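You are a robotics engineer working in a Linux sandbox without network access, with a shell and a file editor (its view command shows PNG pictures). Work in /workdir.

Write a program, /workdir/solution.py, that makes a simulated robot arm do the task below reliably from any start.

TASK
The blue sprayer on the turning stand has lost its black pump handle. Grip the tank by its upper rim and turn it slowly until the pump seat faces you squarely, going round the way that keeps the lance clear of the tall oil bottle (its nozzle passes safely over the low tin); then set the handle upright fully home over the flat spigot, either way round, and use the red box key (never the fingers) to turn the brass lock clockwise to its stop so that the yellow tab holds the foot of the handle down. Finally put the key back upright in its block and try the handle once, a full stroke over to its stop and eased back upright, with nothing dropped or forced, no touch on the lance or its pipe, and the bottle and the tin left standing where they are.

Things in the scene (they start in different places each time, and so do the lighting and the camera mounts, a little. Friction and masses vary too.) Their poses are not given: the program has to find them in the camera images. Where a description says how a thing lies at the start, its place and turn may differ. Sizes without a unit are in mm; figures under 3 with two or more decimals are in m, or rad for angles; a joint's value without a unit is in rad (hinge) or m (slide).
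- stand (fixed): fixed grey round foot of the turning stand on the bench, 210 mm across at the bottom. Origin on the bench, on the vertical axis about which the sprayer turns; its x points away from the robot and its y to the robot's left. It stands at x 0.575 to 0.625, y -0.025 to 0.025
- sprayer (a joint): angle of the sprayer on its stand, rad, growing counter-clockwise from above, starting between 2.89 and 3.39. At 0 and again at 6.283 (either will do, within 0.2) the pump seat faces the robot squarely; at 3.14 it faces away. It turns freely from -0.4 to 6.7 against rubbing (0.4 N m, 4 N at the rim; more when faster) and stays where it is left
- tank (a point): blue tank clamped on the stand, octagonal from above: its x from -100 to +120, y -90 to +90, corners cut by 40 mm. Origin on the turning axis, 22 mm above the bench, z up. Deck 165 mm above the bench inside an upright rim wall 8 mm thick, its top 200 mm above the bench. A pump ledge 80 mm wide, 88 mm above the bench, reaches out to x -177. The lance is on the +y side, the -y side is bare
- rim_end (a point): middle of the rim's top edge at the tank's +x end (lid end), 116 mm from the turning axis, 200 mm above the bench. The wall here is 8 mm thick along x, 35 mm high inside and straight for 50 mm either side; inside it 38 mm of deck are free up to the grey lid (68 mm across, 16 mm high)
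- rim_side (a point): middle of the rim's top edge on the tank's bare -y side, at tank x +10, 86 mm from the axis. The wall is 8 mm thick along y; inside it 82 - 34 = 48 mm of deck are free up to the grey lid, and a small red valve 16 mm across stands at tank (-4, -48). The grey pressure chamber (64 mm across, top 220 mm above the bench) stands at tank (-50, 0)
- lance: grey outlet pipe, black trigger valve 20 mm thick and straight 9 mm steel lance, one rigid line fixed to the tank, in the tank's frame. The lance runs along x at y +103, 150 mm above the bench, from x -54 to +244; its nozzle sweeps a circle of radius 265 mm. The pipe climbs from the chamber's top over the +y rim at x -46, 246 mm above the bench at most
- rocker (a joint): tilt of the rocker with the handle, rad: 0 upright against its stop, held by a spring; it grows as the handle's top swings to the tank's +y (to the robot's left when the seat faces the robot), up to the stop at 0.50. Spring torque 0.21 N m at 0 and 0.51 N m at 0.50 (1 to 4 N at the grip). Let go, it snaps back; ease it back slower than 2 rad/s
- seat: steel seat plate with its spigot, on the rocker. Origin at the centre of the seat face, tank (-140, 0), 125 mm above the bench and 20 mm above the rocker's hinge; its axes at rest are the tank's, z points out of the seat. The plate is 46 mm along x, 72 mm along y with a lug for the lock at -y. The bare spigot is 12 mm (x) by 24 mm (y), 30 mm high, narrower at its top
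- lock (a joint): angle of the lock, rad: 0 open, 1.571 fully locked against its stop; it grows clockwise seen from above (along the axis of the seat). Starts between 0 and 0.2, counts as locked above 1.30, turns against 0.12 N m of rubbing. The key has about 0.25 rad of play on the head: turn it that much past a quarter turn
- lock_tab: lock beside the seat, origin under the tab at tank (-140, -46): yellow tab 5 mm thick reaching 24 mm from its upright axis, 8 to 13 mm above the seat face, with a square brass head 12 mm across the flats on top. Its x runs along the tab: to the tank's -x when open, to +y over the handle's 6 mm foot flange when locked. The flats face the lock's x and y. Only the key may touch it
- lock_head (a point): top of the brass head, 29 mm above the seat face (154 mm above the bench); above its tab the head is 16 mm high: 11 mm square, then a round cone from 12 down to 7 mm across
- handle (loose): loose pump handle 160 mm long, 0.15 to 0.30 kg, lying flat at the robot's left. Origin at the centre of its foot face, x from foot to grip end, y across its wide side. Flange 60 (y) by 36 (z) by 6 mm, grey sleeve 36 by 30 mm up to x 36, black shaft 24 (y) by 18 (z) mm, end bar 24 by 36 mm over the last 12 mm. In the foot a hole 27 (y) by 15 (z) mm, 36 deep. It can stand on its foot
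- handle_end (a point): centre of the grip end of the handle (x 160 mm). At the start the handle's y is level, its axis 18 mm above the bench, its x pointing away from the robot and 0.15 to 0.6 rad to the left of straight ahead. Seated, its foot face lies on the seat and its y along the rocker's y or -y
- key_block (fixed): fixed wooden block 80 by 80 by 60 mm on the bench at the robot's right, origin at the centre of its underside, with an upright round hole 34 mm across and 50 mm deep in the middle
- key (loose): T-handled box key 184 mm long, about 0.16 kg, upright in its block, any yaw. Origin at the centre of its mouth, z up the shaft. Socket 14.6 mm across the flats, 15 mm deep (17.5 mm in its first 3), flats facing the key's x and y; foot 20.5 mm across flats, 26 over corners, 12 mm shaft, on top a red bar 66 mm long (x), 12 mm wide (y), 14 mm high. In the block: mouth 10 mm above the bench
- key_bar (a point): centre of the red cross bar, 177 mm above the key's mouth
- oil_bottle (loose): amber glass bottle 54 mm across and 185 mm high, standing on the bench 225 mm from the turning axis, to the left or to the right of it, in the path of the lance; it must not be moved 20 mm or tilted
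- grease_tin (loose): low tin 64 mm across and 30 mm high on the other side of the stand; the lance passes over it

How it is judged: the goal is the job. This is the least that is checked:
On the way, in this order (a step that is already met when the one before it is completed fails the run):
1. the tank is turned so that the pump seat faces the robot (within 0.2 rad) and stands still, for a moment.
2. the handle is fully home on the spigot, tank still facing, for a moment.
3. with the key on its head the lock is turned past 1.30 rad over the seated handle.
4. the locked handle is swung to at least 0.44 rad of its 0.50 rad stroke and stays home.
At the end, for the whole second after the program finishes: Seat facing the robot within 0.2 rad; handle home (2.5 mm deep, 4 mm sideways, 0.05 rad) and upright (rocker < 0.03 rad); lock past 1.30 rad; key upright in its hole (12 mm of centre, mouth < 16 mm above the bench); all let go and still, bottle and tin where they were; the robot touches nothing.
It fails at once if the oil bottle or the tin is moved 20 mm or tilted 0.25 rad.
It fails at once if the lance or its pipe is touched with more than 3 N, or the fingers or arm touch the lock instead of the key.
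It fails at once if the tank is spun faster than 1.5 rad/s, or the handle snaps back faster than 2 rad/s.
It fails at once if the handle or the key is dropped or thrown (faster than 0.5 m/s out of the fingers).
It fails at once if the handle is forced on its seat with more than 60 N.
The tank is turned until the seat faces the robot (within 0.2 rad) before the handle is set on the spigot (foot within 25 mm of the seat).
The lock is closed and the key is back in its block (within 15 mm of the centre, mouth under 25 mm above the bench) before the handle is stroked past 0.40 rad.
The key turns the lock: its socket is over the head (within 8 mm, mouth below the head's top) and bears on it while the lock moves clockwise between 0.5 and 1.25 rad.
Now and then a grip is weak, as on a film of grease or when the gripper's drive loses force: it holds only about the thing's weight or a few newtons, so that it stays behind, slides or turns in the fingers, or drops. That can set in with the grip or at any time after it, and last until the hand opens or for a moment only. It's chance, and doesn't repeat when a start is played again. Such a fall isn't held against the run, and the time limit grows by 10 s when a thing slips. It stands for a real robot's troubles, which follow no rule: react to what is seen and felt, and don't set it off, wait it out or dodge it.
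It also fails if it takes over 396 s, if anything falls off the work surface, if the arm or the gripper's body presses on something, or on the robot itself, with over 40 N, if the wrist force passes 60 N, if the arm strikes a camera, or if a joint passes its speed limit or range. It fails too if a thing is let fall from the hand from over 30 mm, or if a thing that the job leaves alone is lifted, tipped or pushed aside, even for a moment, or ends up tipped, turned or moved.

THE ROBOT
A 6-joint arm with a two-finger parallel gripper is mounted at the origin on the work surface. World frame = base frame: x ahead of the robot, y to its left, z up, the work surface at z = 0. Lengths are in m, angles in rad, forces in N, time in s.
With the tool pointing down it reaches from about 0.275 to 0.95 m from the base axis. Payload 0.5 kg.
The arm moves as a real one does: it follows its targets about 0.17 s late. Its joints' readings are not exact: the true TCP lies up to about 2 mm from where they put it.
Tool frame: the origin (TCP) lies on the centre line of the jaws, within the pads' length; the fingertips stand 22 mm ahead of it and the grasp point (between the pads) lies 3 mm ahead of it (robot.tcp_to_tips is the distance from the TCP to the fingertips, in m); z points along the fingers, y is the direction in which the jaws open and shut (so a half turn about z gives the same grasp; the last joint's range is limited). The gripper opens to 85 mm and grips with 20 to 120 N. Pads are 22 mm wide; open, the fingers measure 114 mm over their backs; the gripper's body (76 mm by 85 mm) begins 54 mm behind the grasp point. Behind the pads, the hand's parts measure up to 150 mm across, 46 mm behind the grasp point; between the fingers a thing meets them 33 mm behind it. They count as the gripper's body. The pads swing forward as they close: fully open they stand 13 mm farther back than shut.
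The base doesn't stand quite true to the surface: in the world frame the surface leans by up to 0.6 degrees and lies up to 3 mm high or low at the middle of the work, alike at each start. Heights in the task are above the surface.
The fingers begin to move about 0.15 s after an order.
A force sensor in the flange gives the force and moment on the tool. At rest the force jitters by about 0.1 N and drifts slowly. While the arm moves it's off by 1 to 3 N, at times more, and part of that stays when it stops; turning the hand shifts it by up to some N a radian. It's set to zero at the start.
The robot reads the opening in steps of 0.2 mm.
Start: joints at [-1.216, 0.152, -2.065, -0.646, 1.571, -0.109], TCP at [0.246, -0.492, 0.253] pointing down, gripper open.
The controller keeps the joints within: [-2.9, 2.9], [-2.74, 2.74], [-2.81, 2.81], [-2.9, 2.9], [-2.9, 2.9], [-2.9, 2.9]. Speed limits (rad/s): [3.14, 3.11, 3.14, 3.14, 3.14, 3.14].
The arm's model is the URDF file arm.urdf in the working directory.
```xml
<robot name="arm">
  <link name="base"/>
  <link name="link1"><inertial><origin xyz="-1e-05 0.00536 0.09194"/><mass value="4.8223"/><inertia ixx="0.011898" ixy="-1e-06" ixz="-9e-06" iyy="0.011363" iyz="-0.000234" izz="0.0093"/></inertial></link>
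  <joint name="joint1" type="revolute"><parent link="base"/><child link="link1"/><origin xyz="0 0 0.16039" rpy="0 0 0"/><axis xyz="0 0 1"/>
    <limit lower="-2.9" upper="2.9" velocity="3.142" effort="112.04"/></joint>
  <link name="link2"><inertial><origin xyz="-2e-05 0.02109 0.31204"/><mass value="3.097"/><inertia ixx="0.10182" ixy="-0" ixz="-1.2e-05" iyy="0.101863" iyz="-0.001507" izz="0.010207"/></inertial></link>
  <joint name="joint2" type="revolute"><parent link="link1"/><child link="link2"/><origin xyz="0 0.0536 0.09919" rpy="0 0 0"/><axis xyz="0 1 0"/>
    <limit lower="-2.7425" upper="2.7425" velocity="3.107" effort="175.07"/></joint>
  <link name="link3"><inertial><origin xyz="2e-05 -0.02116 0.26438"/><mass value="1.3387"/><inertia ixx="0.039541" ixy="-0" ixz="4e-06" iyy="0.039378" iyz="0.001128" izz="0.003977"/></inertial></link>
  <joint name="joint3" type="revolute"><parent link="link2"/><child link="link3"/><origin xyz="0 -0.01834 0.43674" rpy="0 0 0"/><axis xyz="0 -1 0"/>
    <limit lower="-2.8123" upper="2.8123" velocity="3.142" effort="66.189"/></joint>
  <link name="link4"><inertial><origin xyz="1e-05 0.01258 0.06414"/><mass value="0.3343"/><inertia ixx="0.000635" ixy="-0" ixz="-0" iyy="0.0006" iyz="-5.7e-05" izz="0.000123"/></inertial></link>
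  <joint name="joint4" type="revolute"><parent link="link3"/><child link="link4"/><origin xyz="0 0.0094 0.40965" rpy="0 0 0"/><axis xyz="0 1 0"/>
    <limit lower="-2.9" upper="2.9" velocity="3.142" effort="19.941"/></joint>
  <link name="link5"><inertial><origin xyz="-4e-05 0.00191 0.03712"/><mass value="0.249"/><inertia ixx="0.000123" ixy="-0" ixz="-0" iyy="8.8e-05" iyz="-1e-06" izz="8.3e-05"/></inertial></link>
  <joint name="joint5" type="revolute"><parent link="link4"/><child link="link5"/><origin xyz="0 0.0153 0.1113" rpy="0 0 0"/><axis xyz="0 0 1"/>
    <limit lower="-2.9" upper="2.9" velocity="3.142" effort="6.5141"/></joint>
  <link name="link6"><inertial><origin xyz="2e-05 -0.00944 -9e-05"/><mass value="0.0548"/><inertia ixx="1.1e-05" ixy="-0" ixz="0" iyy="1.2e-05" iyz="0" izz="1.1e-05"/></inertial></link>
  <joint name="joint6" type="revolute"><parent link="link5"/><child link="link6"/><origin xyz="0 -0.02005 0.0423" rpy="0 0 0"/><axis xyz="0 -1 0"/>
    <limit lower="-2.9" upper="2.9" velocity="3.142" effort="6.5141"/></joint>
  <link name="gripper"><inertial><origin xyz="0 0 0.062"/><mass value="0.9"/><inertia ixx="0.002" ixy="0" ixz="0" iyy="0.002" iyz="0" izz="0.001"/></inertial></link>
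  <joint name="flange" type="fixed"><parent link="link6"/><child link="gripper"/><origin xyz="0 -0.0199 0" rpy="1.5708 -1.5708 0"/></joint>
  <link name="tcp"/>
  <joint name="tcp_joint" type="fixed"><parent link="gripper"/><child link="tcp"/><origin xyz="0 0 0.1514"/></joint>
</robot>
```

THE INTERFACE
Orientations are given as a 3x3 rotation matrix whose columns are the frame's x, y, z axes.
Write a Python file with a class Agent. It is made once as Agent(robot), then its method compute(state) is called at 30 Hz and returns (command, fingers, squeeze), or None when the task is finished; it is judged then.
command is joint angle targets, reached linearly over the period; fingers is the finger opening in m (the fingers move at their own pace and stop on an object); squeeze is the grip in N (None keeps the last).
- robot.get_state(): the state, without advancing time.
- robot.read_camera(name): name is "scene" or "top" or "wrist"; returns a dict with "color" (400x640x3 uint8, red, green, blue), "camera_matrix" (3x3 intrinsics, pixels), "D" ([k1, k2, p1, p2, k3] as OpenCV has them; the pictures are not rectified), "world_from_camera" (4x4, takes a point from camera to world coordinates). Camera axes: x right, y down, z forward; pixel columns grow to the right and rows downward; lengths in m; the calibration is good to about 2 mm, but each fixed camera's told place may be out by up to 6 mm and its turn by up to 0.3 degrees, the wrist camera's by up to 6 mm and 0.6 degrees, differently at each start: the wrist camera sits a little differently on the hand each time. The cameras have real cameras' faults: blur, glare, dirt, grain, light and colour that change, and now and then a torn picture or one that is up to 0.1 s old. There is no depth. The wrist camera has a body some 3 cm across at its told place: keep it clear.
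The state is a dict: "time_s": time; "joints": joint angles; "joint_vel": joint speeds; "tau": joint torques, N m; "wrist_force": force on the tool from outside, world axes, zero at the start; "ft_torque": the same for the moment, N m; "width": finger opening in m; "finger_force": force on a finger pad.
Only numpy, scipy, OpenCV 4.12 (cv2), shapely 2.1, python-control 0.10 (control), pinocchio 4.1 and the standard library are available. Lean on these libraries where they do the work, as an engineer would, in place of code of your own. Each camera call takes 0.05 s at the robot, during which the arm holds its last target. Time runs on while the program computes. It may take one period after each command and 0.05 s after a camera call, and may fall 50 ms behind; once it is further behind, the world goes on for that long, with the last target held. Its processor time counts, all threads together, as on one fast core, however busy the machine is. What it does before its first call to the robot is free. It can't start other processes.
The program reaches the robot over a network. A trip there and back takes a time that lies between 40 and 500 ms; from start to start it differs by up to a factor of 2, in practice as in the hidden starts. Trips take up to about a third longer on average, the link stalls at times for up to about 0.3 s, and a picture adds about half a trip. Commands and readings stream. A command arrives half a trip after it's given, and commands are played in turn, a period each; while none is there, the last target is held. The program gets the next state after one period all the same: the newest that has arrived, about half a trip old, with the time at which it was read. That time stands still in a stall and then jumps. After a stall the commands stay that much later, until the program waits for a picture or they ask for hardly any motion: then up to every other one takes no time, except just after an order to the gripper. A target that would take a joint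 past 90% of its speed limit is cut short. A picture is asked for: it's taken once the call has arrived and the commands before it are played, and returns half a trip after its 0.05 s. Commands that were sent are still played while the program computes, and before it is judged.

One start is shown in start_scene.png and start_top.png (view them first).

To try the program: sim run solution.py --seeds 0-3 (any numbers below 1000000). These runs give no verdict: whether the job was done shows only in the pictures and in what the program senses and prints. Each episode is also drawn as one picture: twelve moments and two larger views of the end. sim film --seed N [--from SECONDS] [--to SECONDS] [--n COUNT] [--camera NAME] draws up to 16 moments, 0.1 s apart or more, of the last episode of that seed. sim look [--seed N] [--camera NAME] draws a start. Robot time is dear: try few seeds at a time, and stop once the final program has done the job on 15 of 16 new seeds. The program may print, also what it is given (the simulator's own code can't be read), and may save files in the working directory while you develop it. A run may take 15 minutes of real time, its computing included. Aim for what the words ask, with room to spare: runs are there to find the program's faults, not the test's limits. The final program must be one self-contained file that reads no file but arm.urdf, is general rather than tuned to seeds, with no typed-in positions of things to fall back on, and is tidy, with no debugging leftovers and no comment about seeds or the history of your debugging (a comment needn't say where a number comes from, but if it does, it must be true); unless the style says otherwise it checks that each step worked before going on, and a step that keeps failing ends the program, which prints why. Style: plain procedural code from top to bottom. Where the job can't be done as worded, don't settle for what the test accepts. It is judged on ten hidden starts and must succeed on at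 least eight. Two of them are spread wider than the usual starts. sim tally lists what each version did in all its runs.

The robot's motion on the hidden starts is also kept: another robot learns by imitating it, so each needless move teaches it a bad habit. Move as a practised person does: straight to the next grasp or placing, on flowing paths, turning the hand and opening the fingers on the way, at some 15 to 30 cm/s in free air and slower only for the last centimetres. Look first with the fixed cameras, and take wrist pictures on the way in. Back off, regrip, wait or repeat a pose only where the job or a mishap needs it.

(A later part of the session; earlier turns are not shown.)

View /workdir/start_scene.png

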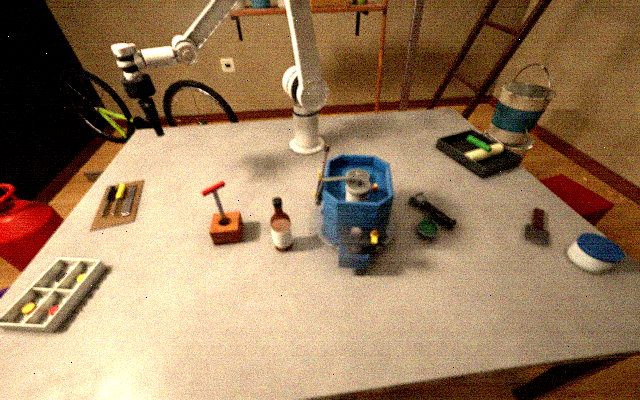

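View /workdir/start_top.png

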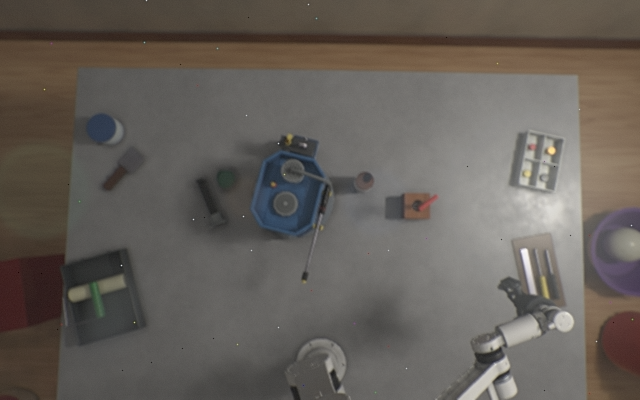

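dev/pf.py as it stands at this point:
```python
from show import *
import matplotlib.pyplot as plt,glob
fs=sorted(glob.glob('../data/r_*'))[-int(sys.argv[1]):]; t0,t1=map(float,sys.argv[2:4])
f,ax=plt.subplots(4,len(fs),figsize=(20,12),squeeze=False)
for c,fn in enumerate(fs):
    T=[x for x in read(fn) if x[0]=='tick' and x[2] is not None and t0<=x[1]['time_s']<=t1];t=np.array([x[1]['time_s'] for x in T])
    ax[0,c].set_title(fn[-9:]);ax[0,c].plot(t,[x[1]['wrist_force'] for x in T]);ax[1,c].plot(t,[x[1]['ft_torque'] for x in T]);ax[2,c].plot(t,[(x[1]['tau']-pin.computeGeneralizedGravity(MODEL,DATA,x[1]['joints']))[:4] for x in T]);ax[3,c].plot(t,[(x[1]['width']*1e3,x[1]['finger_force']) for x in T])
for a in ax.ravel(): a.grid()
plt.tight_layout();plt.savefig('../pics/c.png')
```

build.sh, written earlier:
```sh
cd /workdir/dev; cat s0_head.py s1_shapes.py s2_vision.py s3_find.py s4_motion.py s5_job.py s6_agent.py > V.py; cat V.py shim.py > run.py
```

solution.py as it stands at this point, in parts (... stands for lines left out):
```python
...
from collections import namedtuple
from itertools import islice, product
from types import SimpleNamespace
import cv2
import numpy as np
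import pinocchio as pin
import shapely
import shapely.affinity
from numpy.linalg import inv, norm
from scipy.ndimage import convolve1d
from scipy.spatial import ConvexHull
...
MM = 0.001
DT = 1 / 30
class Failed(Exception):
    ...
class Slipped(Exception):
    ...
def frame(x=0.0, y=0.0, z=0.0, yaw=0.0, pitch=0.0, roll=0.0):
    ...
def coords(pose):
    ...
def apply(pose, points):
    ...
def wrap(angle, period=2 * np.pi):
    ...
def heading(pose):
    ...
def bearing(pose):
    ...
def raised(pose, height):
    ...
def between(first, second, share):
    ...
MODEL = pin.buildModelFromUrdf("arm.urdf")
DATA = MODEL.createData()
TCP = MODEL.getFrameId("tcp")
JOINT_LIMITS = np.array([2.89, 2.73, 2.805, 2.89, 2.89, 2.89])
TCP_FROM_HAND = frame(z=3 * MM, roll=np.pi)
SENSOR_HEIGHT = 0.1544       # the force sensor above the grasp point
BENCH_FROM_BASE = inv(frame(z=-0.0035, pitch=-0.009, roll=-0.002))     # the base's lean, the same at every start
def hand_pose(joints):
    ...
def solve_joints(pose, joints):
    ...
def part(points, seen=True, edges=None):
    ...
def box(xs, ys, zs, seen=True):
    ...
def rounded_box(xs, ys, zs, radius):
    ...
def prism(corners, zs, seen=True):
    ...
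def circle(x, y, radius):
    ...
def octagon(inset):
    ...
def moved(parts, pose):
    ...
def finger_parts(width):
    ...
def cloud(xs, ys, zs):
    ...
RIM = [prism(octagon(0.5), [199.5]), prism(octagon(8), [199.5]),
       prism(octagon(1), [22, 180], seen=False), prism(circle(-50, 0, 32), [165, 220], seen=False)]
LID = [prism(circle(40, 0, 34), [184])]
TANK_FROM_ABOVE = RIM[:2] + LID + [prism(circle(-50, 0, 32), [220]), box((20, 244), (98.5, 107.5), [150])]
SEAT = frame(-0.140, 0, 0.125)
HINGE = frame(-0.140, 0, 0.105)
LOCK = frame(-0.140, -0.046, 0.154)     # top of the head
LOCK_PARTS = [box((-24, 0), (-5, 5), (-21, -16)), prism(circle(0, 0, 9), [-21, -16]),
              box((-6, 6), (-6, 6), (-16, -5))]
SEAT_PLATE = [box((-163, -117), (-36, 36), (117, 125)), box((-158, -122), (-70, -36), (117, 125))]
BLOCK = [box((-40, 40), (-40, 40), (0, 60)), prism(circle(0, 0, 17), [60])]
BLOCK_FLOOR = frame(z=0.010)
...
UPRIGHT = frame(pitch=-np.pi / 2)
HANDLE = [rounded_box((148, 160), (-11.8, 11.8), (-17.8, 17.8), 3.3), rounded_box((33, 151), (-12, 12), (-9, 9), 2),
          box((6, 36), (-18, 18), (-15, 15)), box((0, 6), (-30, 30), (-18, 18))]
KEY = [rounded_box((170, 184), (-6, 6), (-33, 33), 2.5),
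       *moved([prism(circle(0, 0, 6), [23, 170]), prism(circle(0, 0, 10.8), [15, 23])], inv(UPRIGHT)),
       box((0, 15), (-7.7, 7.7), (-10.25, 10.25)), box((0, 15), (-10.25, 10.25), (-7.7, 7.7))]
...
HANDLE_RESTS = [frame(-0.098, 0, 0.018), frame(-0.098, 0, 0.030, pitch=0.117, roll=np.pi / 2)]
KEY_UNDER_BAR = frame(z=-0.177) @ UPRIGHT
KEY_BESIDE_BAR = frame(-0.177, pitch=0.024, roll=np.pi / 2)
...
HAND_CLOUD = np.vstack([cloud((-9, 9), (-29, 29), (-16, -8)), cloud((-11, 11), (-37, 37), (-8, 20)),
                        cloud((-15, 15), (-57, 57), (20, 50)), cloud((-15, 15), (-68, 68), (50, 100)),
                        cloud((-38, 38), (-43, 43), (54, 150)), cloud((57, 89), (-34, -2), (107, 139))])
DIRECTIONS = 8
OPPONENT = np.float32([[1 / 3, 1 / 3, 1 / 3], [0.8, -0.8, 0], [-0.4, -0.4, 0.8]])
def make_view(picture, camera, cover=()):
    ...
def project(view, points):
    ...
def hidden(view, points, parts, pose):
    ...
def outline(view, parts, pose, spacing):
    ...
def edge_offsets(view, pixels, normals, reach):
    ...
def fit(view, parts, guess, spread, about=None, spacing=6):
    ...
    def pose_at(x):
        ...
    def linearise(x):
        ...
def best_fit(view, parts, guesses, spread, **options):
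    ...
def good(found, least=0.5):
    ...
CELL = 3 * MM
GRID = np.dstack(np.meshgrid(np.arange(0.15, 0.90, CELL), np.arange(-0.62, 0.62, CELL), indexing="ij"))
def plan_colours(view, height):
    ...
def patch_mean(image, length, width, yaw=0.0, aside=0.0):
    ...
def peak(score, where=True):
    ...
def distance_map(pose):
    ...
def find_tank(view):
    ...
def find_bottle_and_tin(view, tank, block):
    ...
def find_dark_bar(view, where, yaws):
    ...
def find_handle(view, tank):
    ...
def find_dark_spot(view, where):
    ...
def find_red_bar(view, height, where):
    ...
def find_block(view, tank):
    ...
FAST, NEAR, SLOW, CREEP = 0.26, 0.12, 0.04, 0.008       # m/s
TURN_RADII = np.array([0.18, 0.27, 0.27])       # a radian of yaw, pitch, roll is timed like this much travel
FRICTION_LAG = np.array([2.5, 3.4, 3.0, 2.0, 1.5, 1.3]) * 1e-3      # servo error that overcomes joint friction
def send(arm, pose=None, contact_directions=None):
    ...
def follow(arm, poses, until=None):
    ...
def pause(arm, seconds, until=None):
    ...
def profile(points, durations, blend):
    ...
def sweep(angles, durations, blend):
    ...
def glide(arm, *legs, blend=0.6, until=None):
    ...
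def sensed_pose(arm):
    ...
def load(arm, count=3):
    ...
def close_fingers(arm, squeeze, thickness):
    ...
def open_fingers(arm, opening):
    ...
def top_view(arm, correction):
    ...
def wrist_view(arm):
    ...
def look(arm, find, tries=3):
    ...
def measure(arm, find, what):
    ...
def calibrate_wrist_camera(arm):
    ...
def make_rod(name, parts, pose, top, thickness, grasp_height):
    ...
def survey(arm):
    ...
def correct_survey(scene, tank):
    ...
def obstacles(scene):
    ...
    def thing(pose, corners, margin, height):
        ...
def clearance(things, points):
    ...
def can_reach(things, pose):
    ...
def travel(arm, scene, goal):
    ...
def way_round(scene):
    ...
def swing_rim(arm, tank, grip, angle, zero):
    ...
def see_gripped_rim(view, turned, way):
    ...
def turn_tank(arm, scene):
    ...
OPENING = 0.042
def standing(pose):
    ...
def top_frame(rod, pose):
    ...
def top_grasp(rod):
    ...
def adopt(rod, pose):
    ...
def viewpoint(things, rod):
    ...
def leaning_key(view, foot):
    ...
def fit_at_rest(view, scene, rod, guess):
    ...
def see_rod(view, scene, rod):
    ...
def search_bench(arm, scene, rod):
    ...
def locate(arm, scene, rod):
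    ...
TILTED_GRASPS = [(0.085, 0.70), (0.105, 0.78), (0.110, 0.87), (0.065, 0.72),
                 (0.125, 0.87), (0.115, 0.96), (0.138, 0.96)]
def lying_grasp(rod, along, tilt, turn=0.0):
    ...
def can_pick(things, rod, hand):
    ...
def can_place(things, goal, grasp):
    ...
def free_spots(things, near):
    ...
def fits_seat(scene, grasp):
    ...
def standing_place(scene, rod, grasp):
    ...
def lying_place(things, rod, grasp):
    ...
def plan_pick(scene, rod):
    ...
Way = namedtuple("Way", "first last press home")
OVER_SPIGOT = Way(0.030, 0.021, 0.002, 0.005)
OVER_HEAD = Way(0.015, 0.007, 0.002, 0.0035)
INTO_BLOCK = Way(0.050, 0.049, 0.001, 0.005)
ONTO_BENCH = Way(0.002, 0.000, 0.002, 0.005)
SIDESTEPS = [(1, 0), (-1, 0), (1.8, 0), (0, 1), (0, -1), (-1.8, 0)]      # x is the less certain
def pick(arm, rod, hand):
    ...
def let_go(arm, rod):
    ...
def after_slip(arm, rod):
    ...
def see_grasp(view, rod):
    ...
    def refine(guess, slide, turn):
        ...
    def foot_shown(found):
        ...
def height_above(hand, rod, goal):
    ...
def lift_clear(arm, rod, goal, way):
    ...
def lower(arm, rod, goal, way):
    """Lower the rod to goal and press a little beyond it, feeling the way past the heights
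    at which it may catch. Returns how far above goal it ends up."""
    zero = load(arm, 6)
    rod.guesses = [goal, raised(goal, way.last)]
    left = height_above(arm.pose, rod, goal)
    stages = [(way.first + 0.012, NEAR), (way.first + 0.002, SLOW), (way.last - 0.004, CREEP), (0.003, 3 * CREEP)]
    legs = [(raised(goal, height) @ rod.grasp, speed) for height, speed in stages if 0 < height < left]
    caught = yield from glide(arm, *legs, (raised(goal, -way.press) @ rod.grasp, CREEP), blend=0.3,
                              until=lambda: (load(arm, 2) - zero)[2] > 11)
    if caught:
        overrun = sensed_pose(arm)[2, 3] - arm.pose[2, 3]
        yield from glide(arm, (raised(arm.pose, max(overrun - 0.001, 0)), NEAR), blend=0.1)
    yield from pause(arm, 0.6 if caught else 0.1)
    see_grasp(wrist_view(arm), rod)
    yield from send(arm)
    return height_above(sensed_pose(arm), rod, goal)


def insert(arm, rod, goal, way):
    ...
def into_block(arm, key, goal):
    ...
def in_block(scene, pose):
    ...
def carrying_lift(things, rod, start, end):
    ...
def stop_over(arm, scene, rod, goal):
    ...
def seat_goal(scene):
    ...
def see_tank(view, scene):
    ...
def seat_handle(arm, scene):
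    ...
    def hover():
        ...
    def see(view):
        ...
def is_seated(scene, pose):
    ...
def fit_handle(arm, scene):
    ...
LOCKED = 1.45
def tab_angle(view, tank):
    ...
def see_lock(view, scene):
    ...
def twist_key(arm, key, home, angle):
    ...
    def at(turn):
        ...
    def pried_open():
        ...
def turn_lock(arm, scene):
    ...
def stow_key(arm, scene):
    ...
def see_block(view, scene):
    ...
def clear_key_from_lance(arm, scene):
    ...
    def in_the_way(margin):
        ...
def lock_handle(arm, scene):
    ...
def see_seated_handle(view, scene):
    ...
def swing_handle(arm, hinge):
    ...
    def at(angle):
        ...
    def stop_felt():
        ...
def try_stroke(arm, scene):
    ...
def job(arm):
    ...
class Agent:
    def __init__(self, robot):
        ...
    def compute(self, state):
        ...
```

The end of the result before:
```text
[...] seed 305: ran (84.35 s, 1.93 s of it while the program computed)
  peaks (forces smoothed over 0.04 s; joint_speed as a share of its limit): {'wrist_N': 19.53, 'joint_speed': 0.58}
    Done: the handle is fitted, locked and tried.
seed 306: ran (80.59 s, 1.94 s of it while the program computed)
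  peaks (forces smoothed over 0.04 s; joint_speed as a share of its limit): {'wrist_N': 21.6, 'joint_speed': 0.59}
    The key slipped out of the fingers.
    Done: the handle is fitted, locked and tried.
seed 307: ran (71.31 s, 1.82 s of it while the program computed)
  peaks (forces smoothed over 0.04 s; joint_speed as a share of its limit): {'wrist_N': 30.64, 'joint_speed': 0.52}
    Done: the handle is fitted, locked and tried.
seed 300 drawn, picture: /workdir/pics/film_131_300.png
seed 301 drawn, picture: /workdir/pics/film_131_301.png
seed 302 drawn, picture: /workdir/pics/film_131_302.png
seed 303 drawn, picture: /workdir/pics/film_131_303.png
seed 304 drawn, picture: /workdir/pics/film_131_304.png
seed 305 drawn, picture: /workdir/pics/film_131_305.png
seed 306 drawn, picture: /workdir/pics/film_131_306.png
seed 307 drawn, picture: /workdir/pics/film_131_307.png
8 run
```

```bash
cd /workdir; sim run solution.py --seeds 308-315 | grep -v printed: | grep -v drawn; sim tally | tail -3; python - <<'E'
import cv2,glob,numpy as np
ims=[]
for s in range(300,316):
    im=cv2.imread(sorted(glob.glob('/workdir/pics/film_*_%d.png'%s))[-1]); e=im[675:]
    w=e[60:380,130:470]; t=cv2.resize(e[60:330,720:1120],(474,320)); x=np.hstack([w,t]); x=cv2.resize(x,None,fx=.6,fy=.6,interpolation=cv2.INTER_AREA); cv2.putText(x,str(s),(4,16),0,.55,(0,255,255),2); ims.append(x)
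cv2.imwrite('/workdir/pics/a.png',np.vstack([np.hstack(ims[i:i+4]) for i in range(0,16,4)]))
E
```

View /workdir/pics/a.png

```text
seed 308: ran (91.94 s, 2.13 s of it while the program computed)
  peaks (forces smoothed over 0.04 s; joint_speed as a share of its limit): {'wrist_N': 32.81, 'joint_speed': 0.57}
    Done: the handle is fitted, locked and tried.
seed 309: ran (74.68 s, 1.76 s of it while the program computed)
  peaks (forces smoothed over 0.04 s; joint_speed as a share of its limit): {'wrist_N': 25.84, 'joint_speed': 0.6}
    Done: the handle is fitted, locked and tried.
seed 310: ran (84.8 s, 1.97 s of it while the program computed)
  peaks (forces smoothed over 0.04 s; joint_speed as a share of its limit): {'wrist_N': 17.42, 'joint_speed': 0.61}
    Done: the handle is fitted, locked and tried.
seed 311: ran (74.22 s, 1.66 s of it while the program computed)
  peaks (forces smoothed over 0.04 s; joint_speed as a share of its limit): {'wrist_N': 19.34, 'joint_speed': 0.58}
    Done: the handle is fitted, locked and tried.
seed 312: ran (74.69 s, 2.12 s of it while the program computed)
  peaks (forces smoothed over 0.04 s; joint_speed as a share of its limit): {'wrist_N': 24.16, 'joint_speed': 0.53}
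    Done: the handle is fitted, locked and tried.
seed 313: ran (83.23 s, 1.95 s of it while the program computed)
  peaks (forces smoothed over 0.04 s; joint_speed as a share of its limit): {'wrist_N': 21.24, 'joint_speed': 0.54}
    Done: the handle is fitted, locked and tried.
seed 314: ran (74.41 s, 1.94 s of it while the program computed)
  peaks (forces smoothed over 0.04 s; joint_speed as a share of its limit): {'wrist_N': 17.61, 'joint_speed': 0.6}
    Done: the handle is fitted, locked and tried.
seed 315: ran (89.14 s, 2.16 s of it while the program computed)
  peaks (forces smoothed over 0.04 s; joint_speed as a share of its limit): {'wrist_N': 50.34, 'joint_speed': 0.57}
    Done: the handle is fitted, locked and tried.
8 run
version 29, dev/run.py: 3 runs, on seeds 206,230,235; peak wrist force 36 N, highest fall 0 mm, largest shift of a thing to be left alone 0 mm
version 30, dev/inj_b.py: 1 runs, on seeds 213; peak wrist force 24 N, highest fall 0 mm, largest shift of a thing to be left alone 0 mm
version 31, solution.py as it stands: 16 runs, on seeds 300-315; peak wrist force 50 N, highest fall 0 mm, largest shift of a thing to be left alone 0 mm
```

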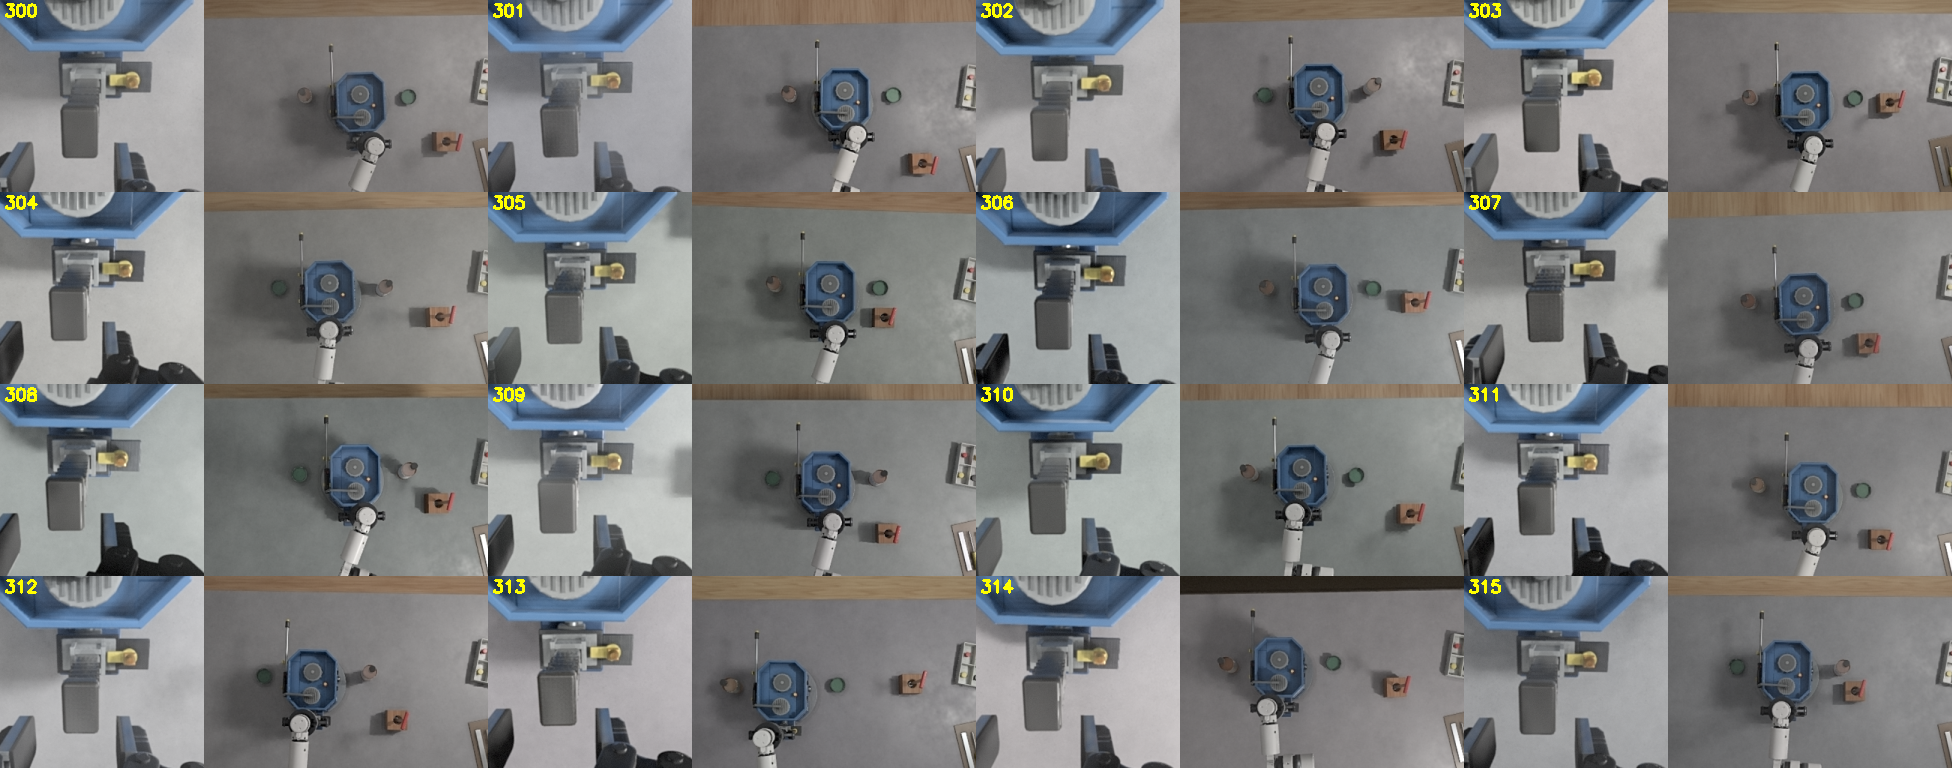

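```bash
cd /workdir; sim film --seed 315 --from 6 --to 51 --n 16 --camera wrist; ls -t pics | head -2
```

```bash
cd /workdir; sim run dev/run.py --seeds 315; cd dev; python pf.py 1 0 100
```

```text
picture: /workdir/pics/part_2_315.png
part_2_315.png
a.png
```

```text
seed 315: ran (87.73 s, 2.02 s of it while the program computed)
  peaks (forces smoothed over 0.04 s; joint_speed as a share of its limit): {'wrist_N': 27.48, 'joint_speed': 0.61}
  printed:
    LOG /workdir/data/r_1799222845_14776.pkl
     15.0 turned [0.6  0.03 0.01] 0.81
     19.1 see handle True 0.86 [0.36 0.27 0.02] [0.82 0.57 0.  ]
     19.1 plan handle q 0.86 [0.36 0.27 0.02] [0.09 0.7 ] None
    The handle slipped out of the fingers.
     25.9 see handle True 0.87 [0.36 0.27 0.02] [0.82 0.58 0.  ]
     25.9 plan handle q 0.87 [0.36 0.27 0.02] [0.08 0.7 ] None
     38.6 lower handle 20.5 [-0.5  -2.74  0.77]
     41.9 lower handle 0.3 [-3.   2.7 12.1]
     44.7 see handle True 1. [0.46 0.03 0.13] [-0.   -0.01  1.  ]
     47.5 see key True 1. [ 0.54 -0.25  0.01] [ 0.   -0.01  1.  ]
     47.5 plan key q 0.89 [ 0.54 -0.25  0.01] [0.17 1.57] None
     53.1 lock 0.17 0.78 tank -0.01
     58.1 lower key -0.87 [-1.   0.7  5.8]
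     63.2 lock 1.6 0.83 tank -0.02
     71.3 lower key -1.24 [-0.3  -0.    3.09]
     73.0 see key True 1. [ 0.55 -0.25  0.01] [-0.   -0.01  1.  ]
     83.7 stroke True
    Done: the handle is fitted, locked and tried.
seed 315 drawn, picture: /workdir/pics/film_140_315.png
1 run
```

View /workdir/pics/part_2_315.png

View /workdir/pics/c.png

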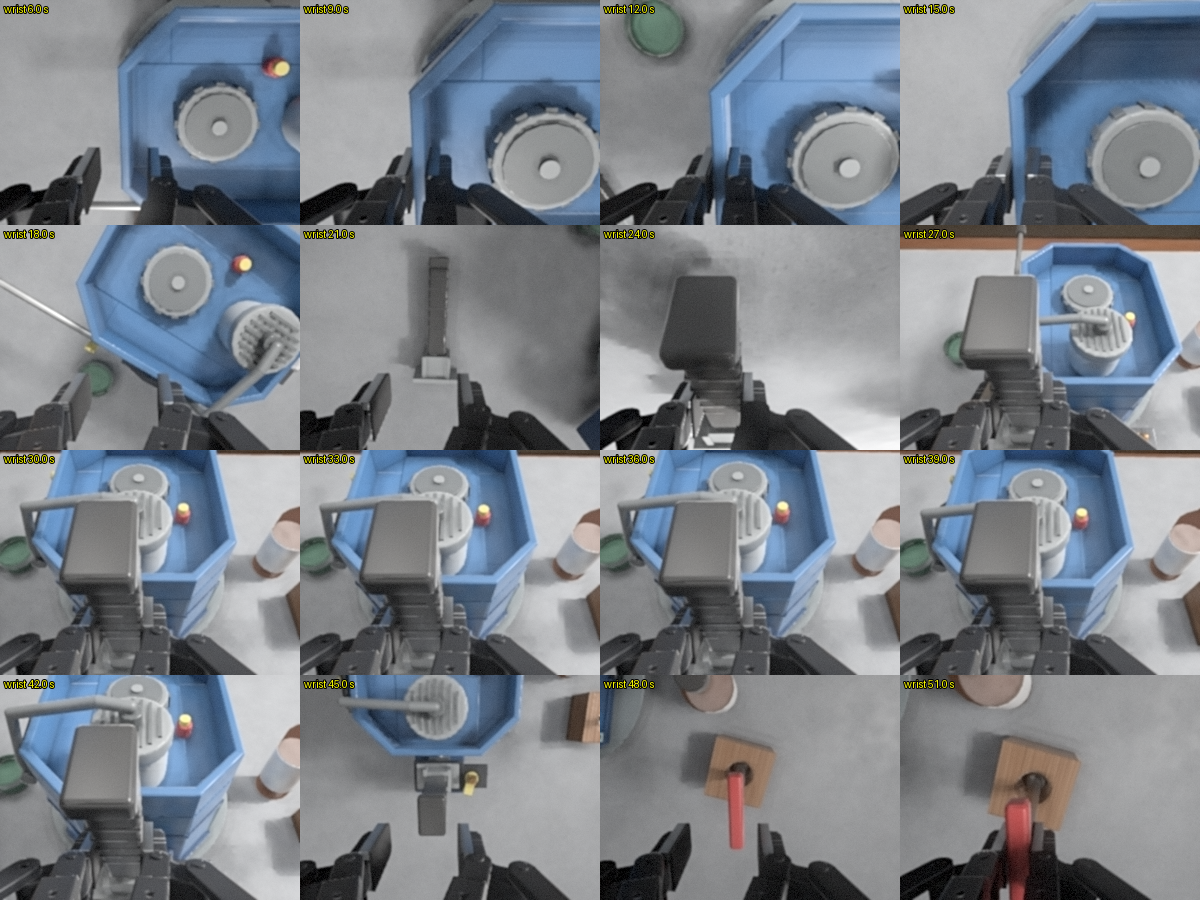

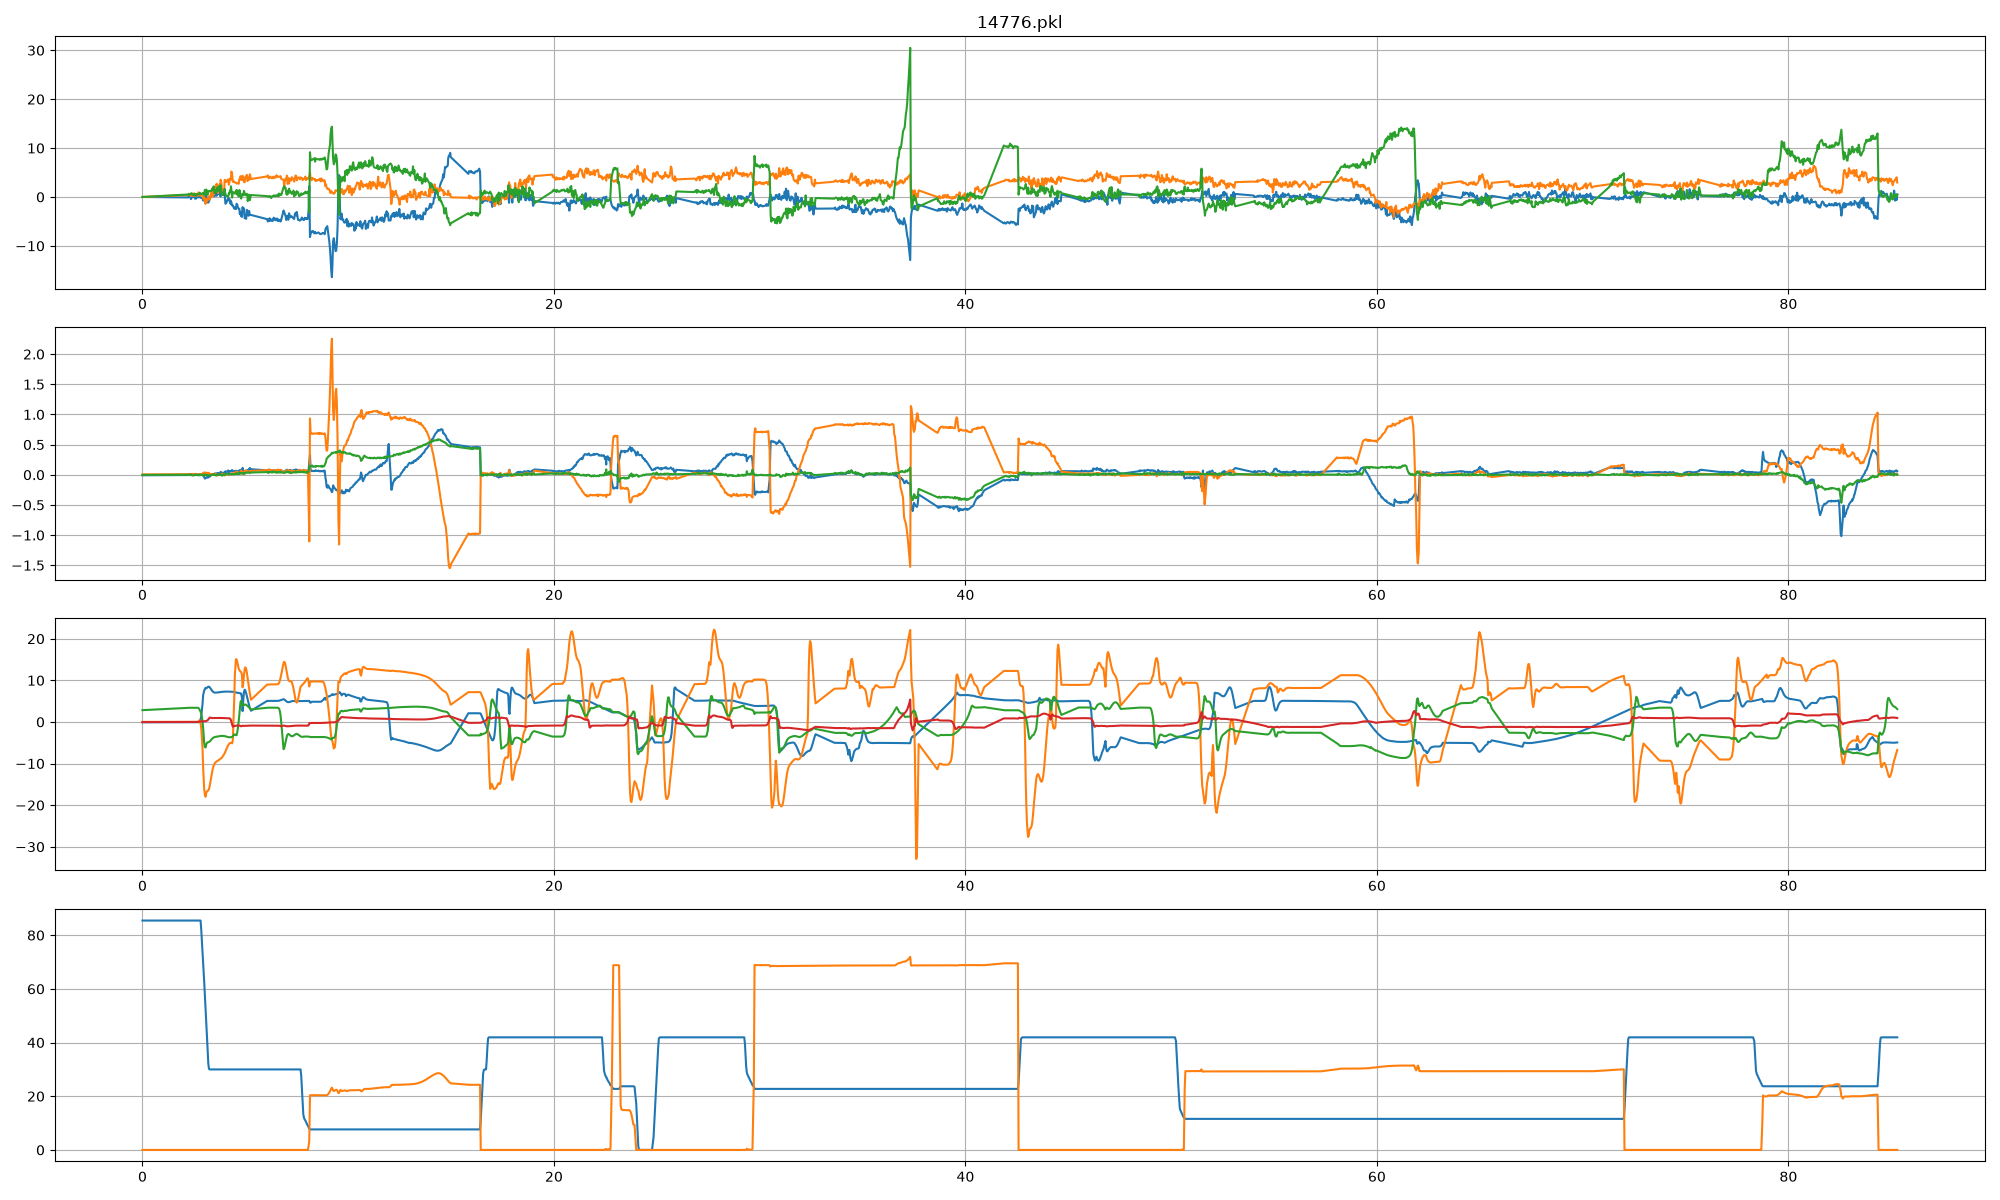

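```bash
cd /workdir/dev; python - <<'E'
s=open('s5_job.py').read()
a='''    stages = [(way.first + 0.012, NEAR), (way.first + 0.002, SLOW), (way.last - 0.004, CREEP), (0.003, 3 * CREEP)]
'''
assert a in s
s=s.replace(a,'''    # A catch is felt late, so the creeping goes on well past the last edge.
    stages = [(way.first + 0.012, NEAR), (way.first + 0.002, SLOW), (way.last - 0.012, CREEP), (0.003, 3 * CREEP)]
''')
open('s5_job.py','w').write(s)
E
sh build.sh; cp V.py ../solution.py; cd ..; sim run solution.py --seeds 400-407 | grep -v -e printed: -e drawn
```

```bash
cd /workdir; sim run solution.py --seeds 408-415 | grep -v -e printed: -e drawn; sim tally | tail -2; python - <<'E'
import cv2,glob,numpy as np
ims=[]
for s in range(400,416):
    im=cv2.imread(sorted(glob.glob('/workdir/pics/film_*_%d.png'%s))[-1]); e=im[675:]
    w=e[60:380,130:470]; t=cv2.resize(e[60:330,720:1120],(474,320)); x=np.hstack([w,t]); x=cv2.resize(x,None,fx=.6,fy=.6,interpolation=cv2.INTER_AREA); cv2.putText(x,str(s),(4,16),0,.55,(0,255,255),2); ims.append(x)
cv2.imwrite('/workdir/pics/a.png',np.vstack([np.hstack(ims[i:i+4]) for i in range(0,16,4)]))
E
```

View /workdir/pics/a.png

```text
seed 400: ran (72.27 s, 1.61 s of it while the program computed)
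  peaks (forces smoothed over 0.04 s; joint_speed as a share of its limit): {'wrist_N': 23.34, 'joint_speed': 0.59}
    Done: the handle is fitted, locked and tried.
seed 401: ran (73.26 s, 1.72 s of it while the program computed)
  peaks (forces smoothed over 0.04 s; joint_speed as a share of its limit): {'wrist_N': 22.4, 'joint_speed': 0.55}
    Done: the handle is fitted, locked and tried.
seed 402: ran (90.26 s, 1.83 s of it while the program computed)
  peaks (forces smoothed over 0.04 s; joint_speed as a share of its limit): {'wrist_N': 25.06, 'joint_speed': 0.67}
    Done: the handle is fitted, locked and tried.
seed 403: ran (72.76 s, 1.66 s of it while the program computed)
  peaks (forces smoothed over 0.04 s; joint_speed as a share of its limit): {'wrist_N': 16.53, 'joint_speed': 0.54}
    Done: the handle is fitted, locked and tried.
seed 404: ran (75.57 s, 1.78 s of it while the program computed)
  peaks (forces smoothed over 0.04 s; joint_speed as a share of its limit): {'wrist_N': 21.32, 'joint_speed': 0.6}
    Done: the handle is fitted, locked and tried.
seed 405: ran (79.12 s, 1.67 s of it while the program computed)
  peaks (forces smoothed over 0.04 s; joint_speed as a share of its limit): {'wrist_N': 20.67, 'joint_speed': 0.59}
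    Done: the handle is fitted, locked and tried.
seed 406: ran (77.41 s, 2.05 s of it while the program computed)
  peaks (forces smoothed over 0.04 s; joint_speed as a share of its limit): {'wrist_N': 18.27, 'joint_speed': 0.61}
    Done: the handle is fitted, locked and tried.
seed 407: ran (74.14 s, 1.87 s of it while the program computed)
  peaks (forces smoothed over 0.04 s; joint_speed as a share of its limit): {'wrist_N': 21.85, 'joint_speed': 0.52}
    Done: the handle is fitted, locked and tried.
8 run
```

```text
seed 408: ran (79.4 s, 1.81 s of it while the program computed)
  peaks (forces smoothed over 0.04 s; joint_speed as a share of its limit): {'wrist_N': 16.84, 'joint_speed': 0.5}
    The key slipped out of the fingers.
    Done: the handle is fitted, locked and tried.
seed 409: ran (80.35 s, 1.93 s of it while the program computed)
  peaks (forces smoothed over 0.04 s; joint_speed as a share of its limit): {'wrist_N': 28.24, 'joint_speed': 0.52}
    Done: the handle is fitted, locked and tried.
seed 410: ran (77.88 s, 1.78 s of it while the program computed)
  peaks (forces smoothed over 0.04 s; joint_speed as a share of its limit): {'wrist_N': 16.38, 'joint_speed': 0.61}
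    Done: the handle is fitted, locked and tried.
seed 411: ran (76.73 s, 1.73 s of it while the program computed)
  peaks (forces smoothed over 0.04 s; joint_speed as a share of its limit): {'wrist_N': 12.16, 'joint_speed': 0.55}
    Done: the handle is fitted, locked and tried.
seed 412: ran (73.44 s, 1.85 s of it while the program computed)
  peaks (forces smoothed over 0.04 s; joint_speed as a share of its limit): {'wrist_N': 22.87, 'joint_speed': 0.61}
    Done: the handle is fitted, locked and tried.
seed 413: ran (80.11 s, 1.43 s of it while the program computed)
  peaks (forces smoothed over 0.04 s; joint_speed as a share of its limit): {'wrist_N': 20.28, 'joint_speed': 0.53}
    The key slipped out of the fingers.
    Done: the handle is fitted, locked and tried.
seed 414: ran (78.16 s, 1.76 s of it while the program computed)
  peaks (forces smoothed over 0.04 s; joint_speed as a share of its limit): {'wrist_N': 22.31, 'joint_speed': 0.58}
    Done: the handle is fitted, locked and tried.
seed 415: ran (77.9 s, 1.86 s of it while the program computed)
  peaks (forces smoothed over 0.04 s; joint_speed as a share of its limit): {'wrist_N': 22.04, 'joint_speed': 0.6}
    Done: the handle is fitted, locked and tried.
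8 run
version 31, solution.py: 16 runs, on seeds 300-315; peak wrist force 50 N, highest fall 0 mm, largest shift of a thing to be left alone 0 mm
version 32, solution.py as it stands: 16 runs, on seeds 400-415; peak wrist force 28 N, highest fall 0 mm, largest shift of a thing to be left alone 0 mm
```

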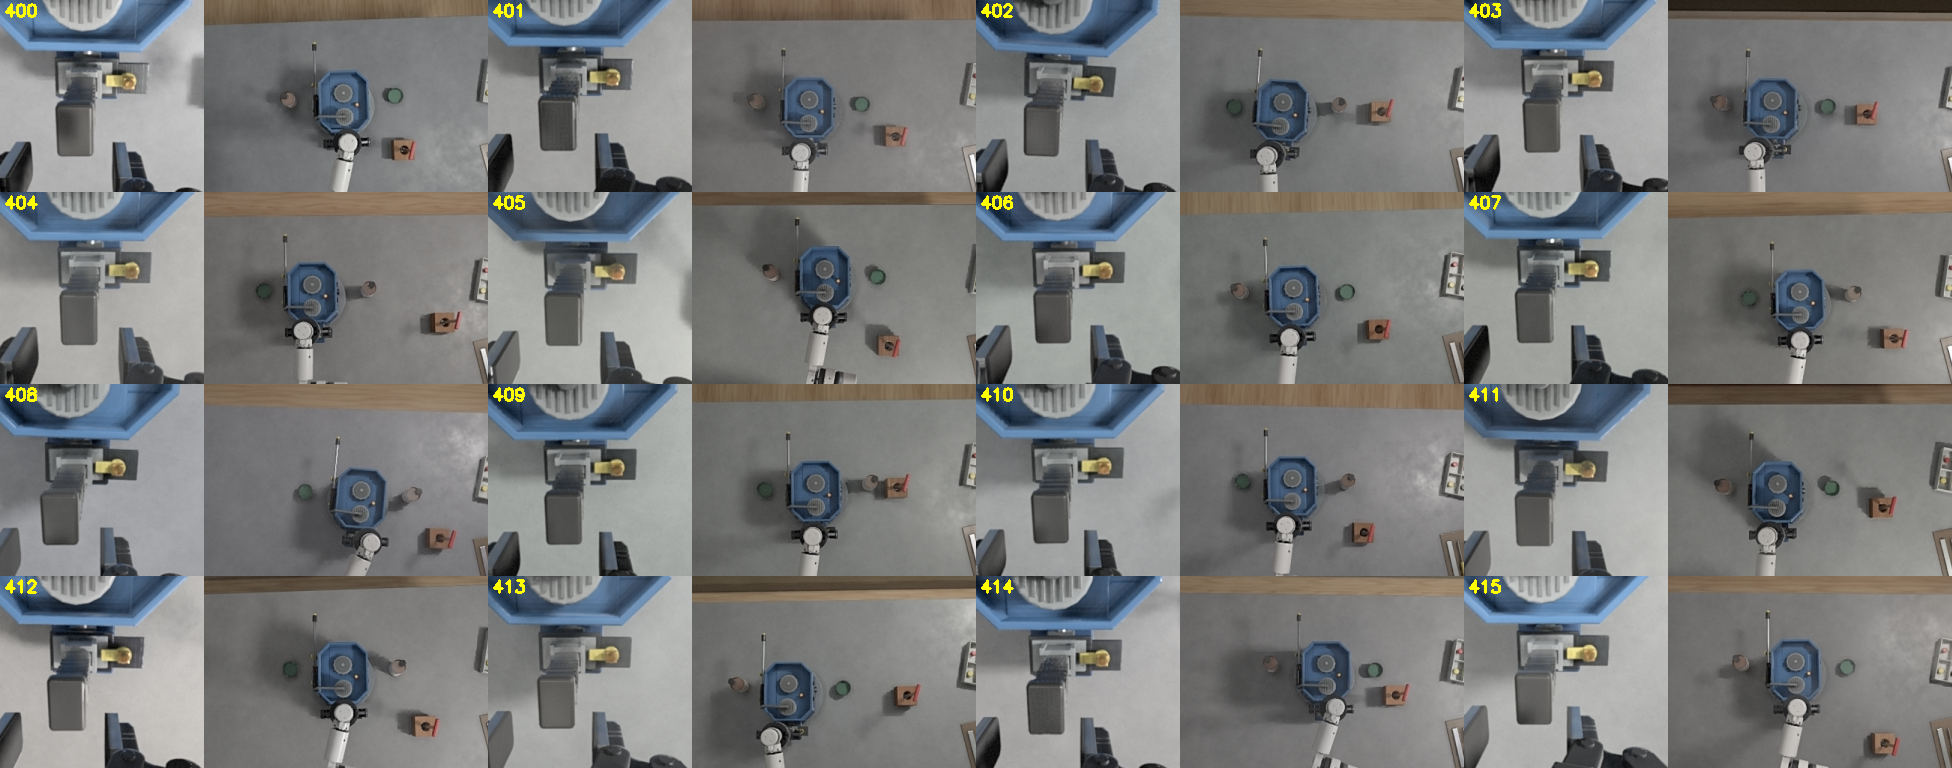

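```bash
cd /workdir; python -m pyflakes solution.py; grep -n -i -E "seed|debug|pickle|open\(" solution.py; wc -l solution.py; cmp solution.py dev/V.py && echo same
```

```text
1183:    def pried_open():
1189:        yield from follow(arm, map(at, turns), until=lambda: pried_open() or (load(arm) - zero)[5] > 0.5)
1190:        if not pried_open():
1374 solution.py
same
```

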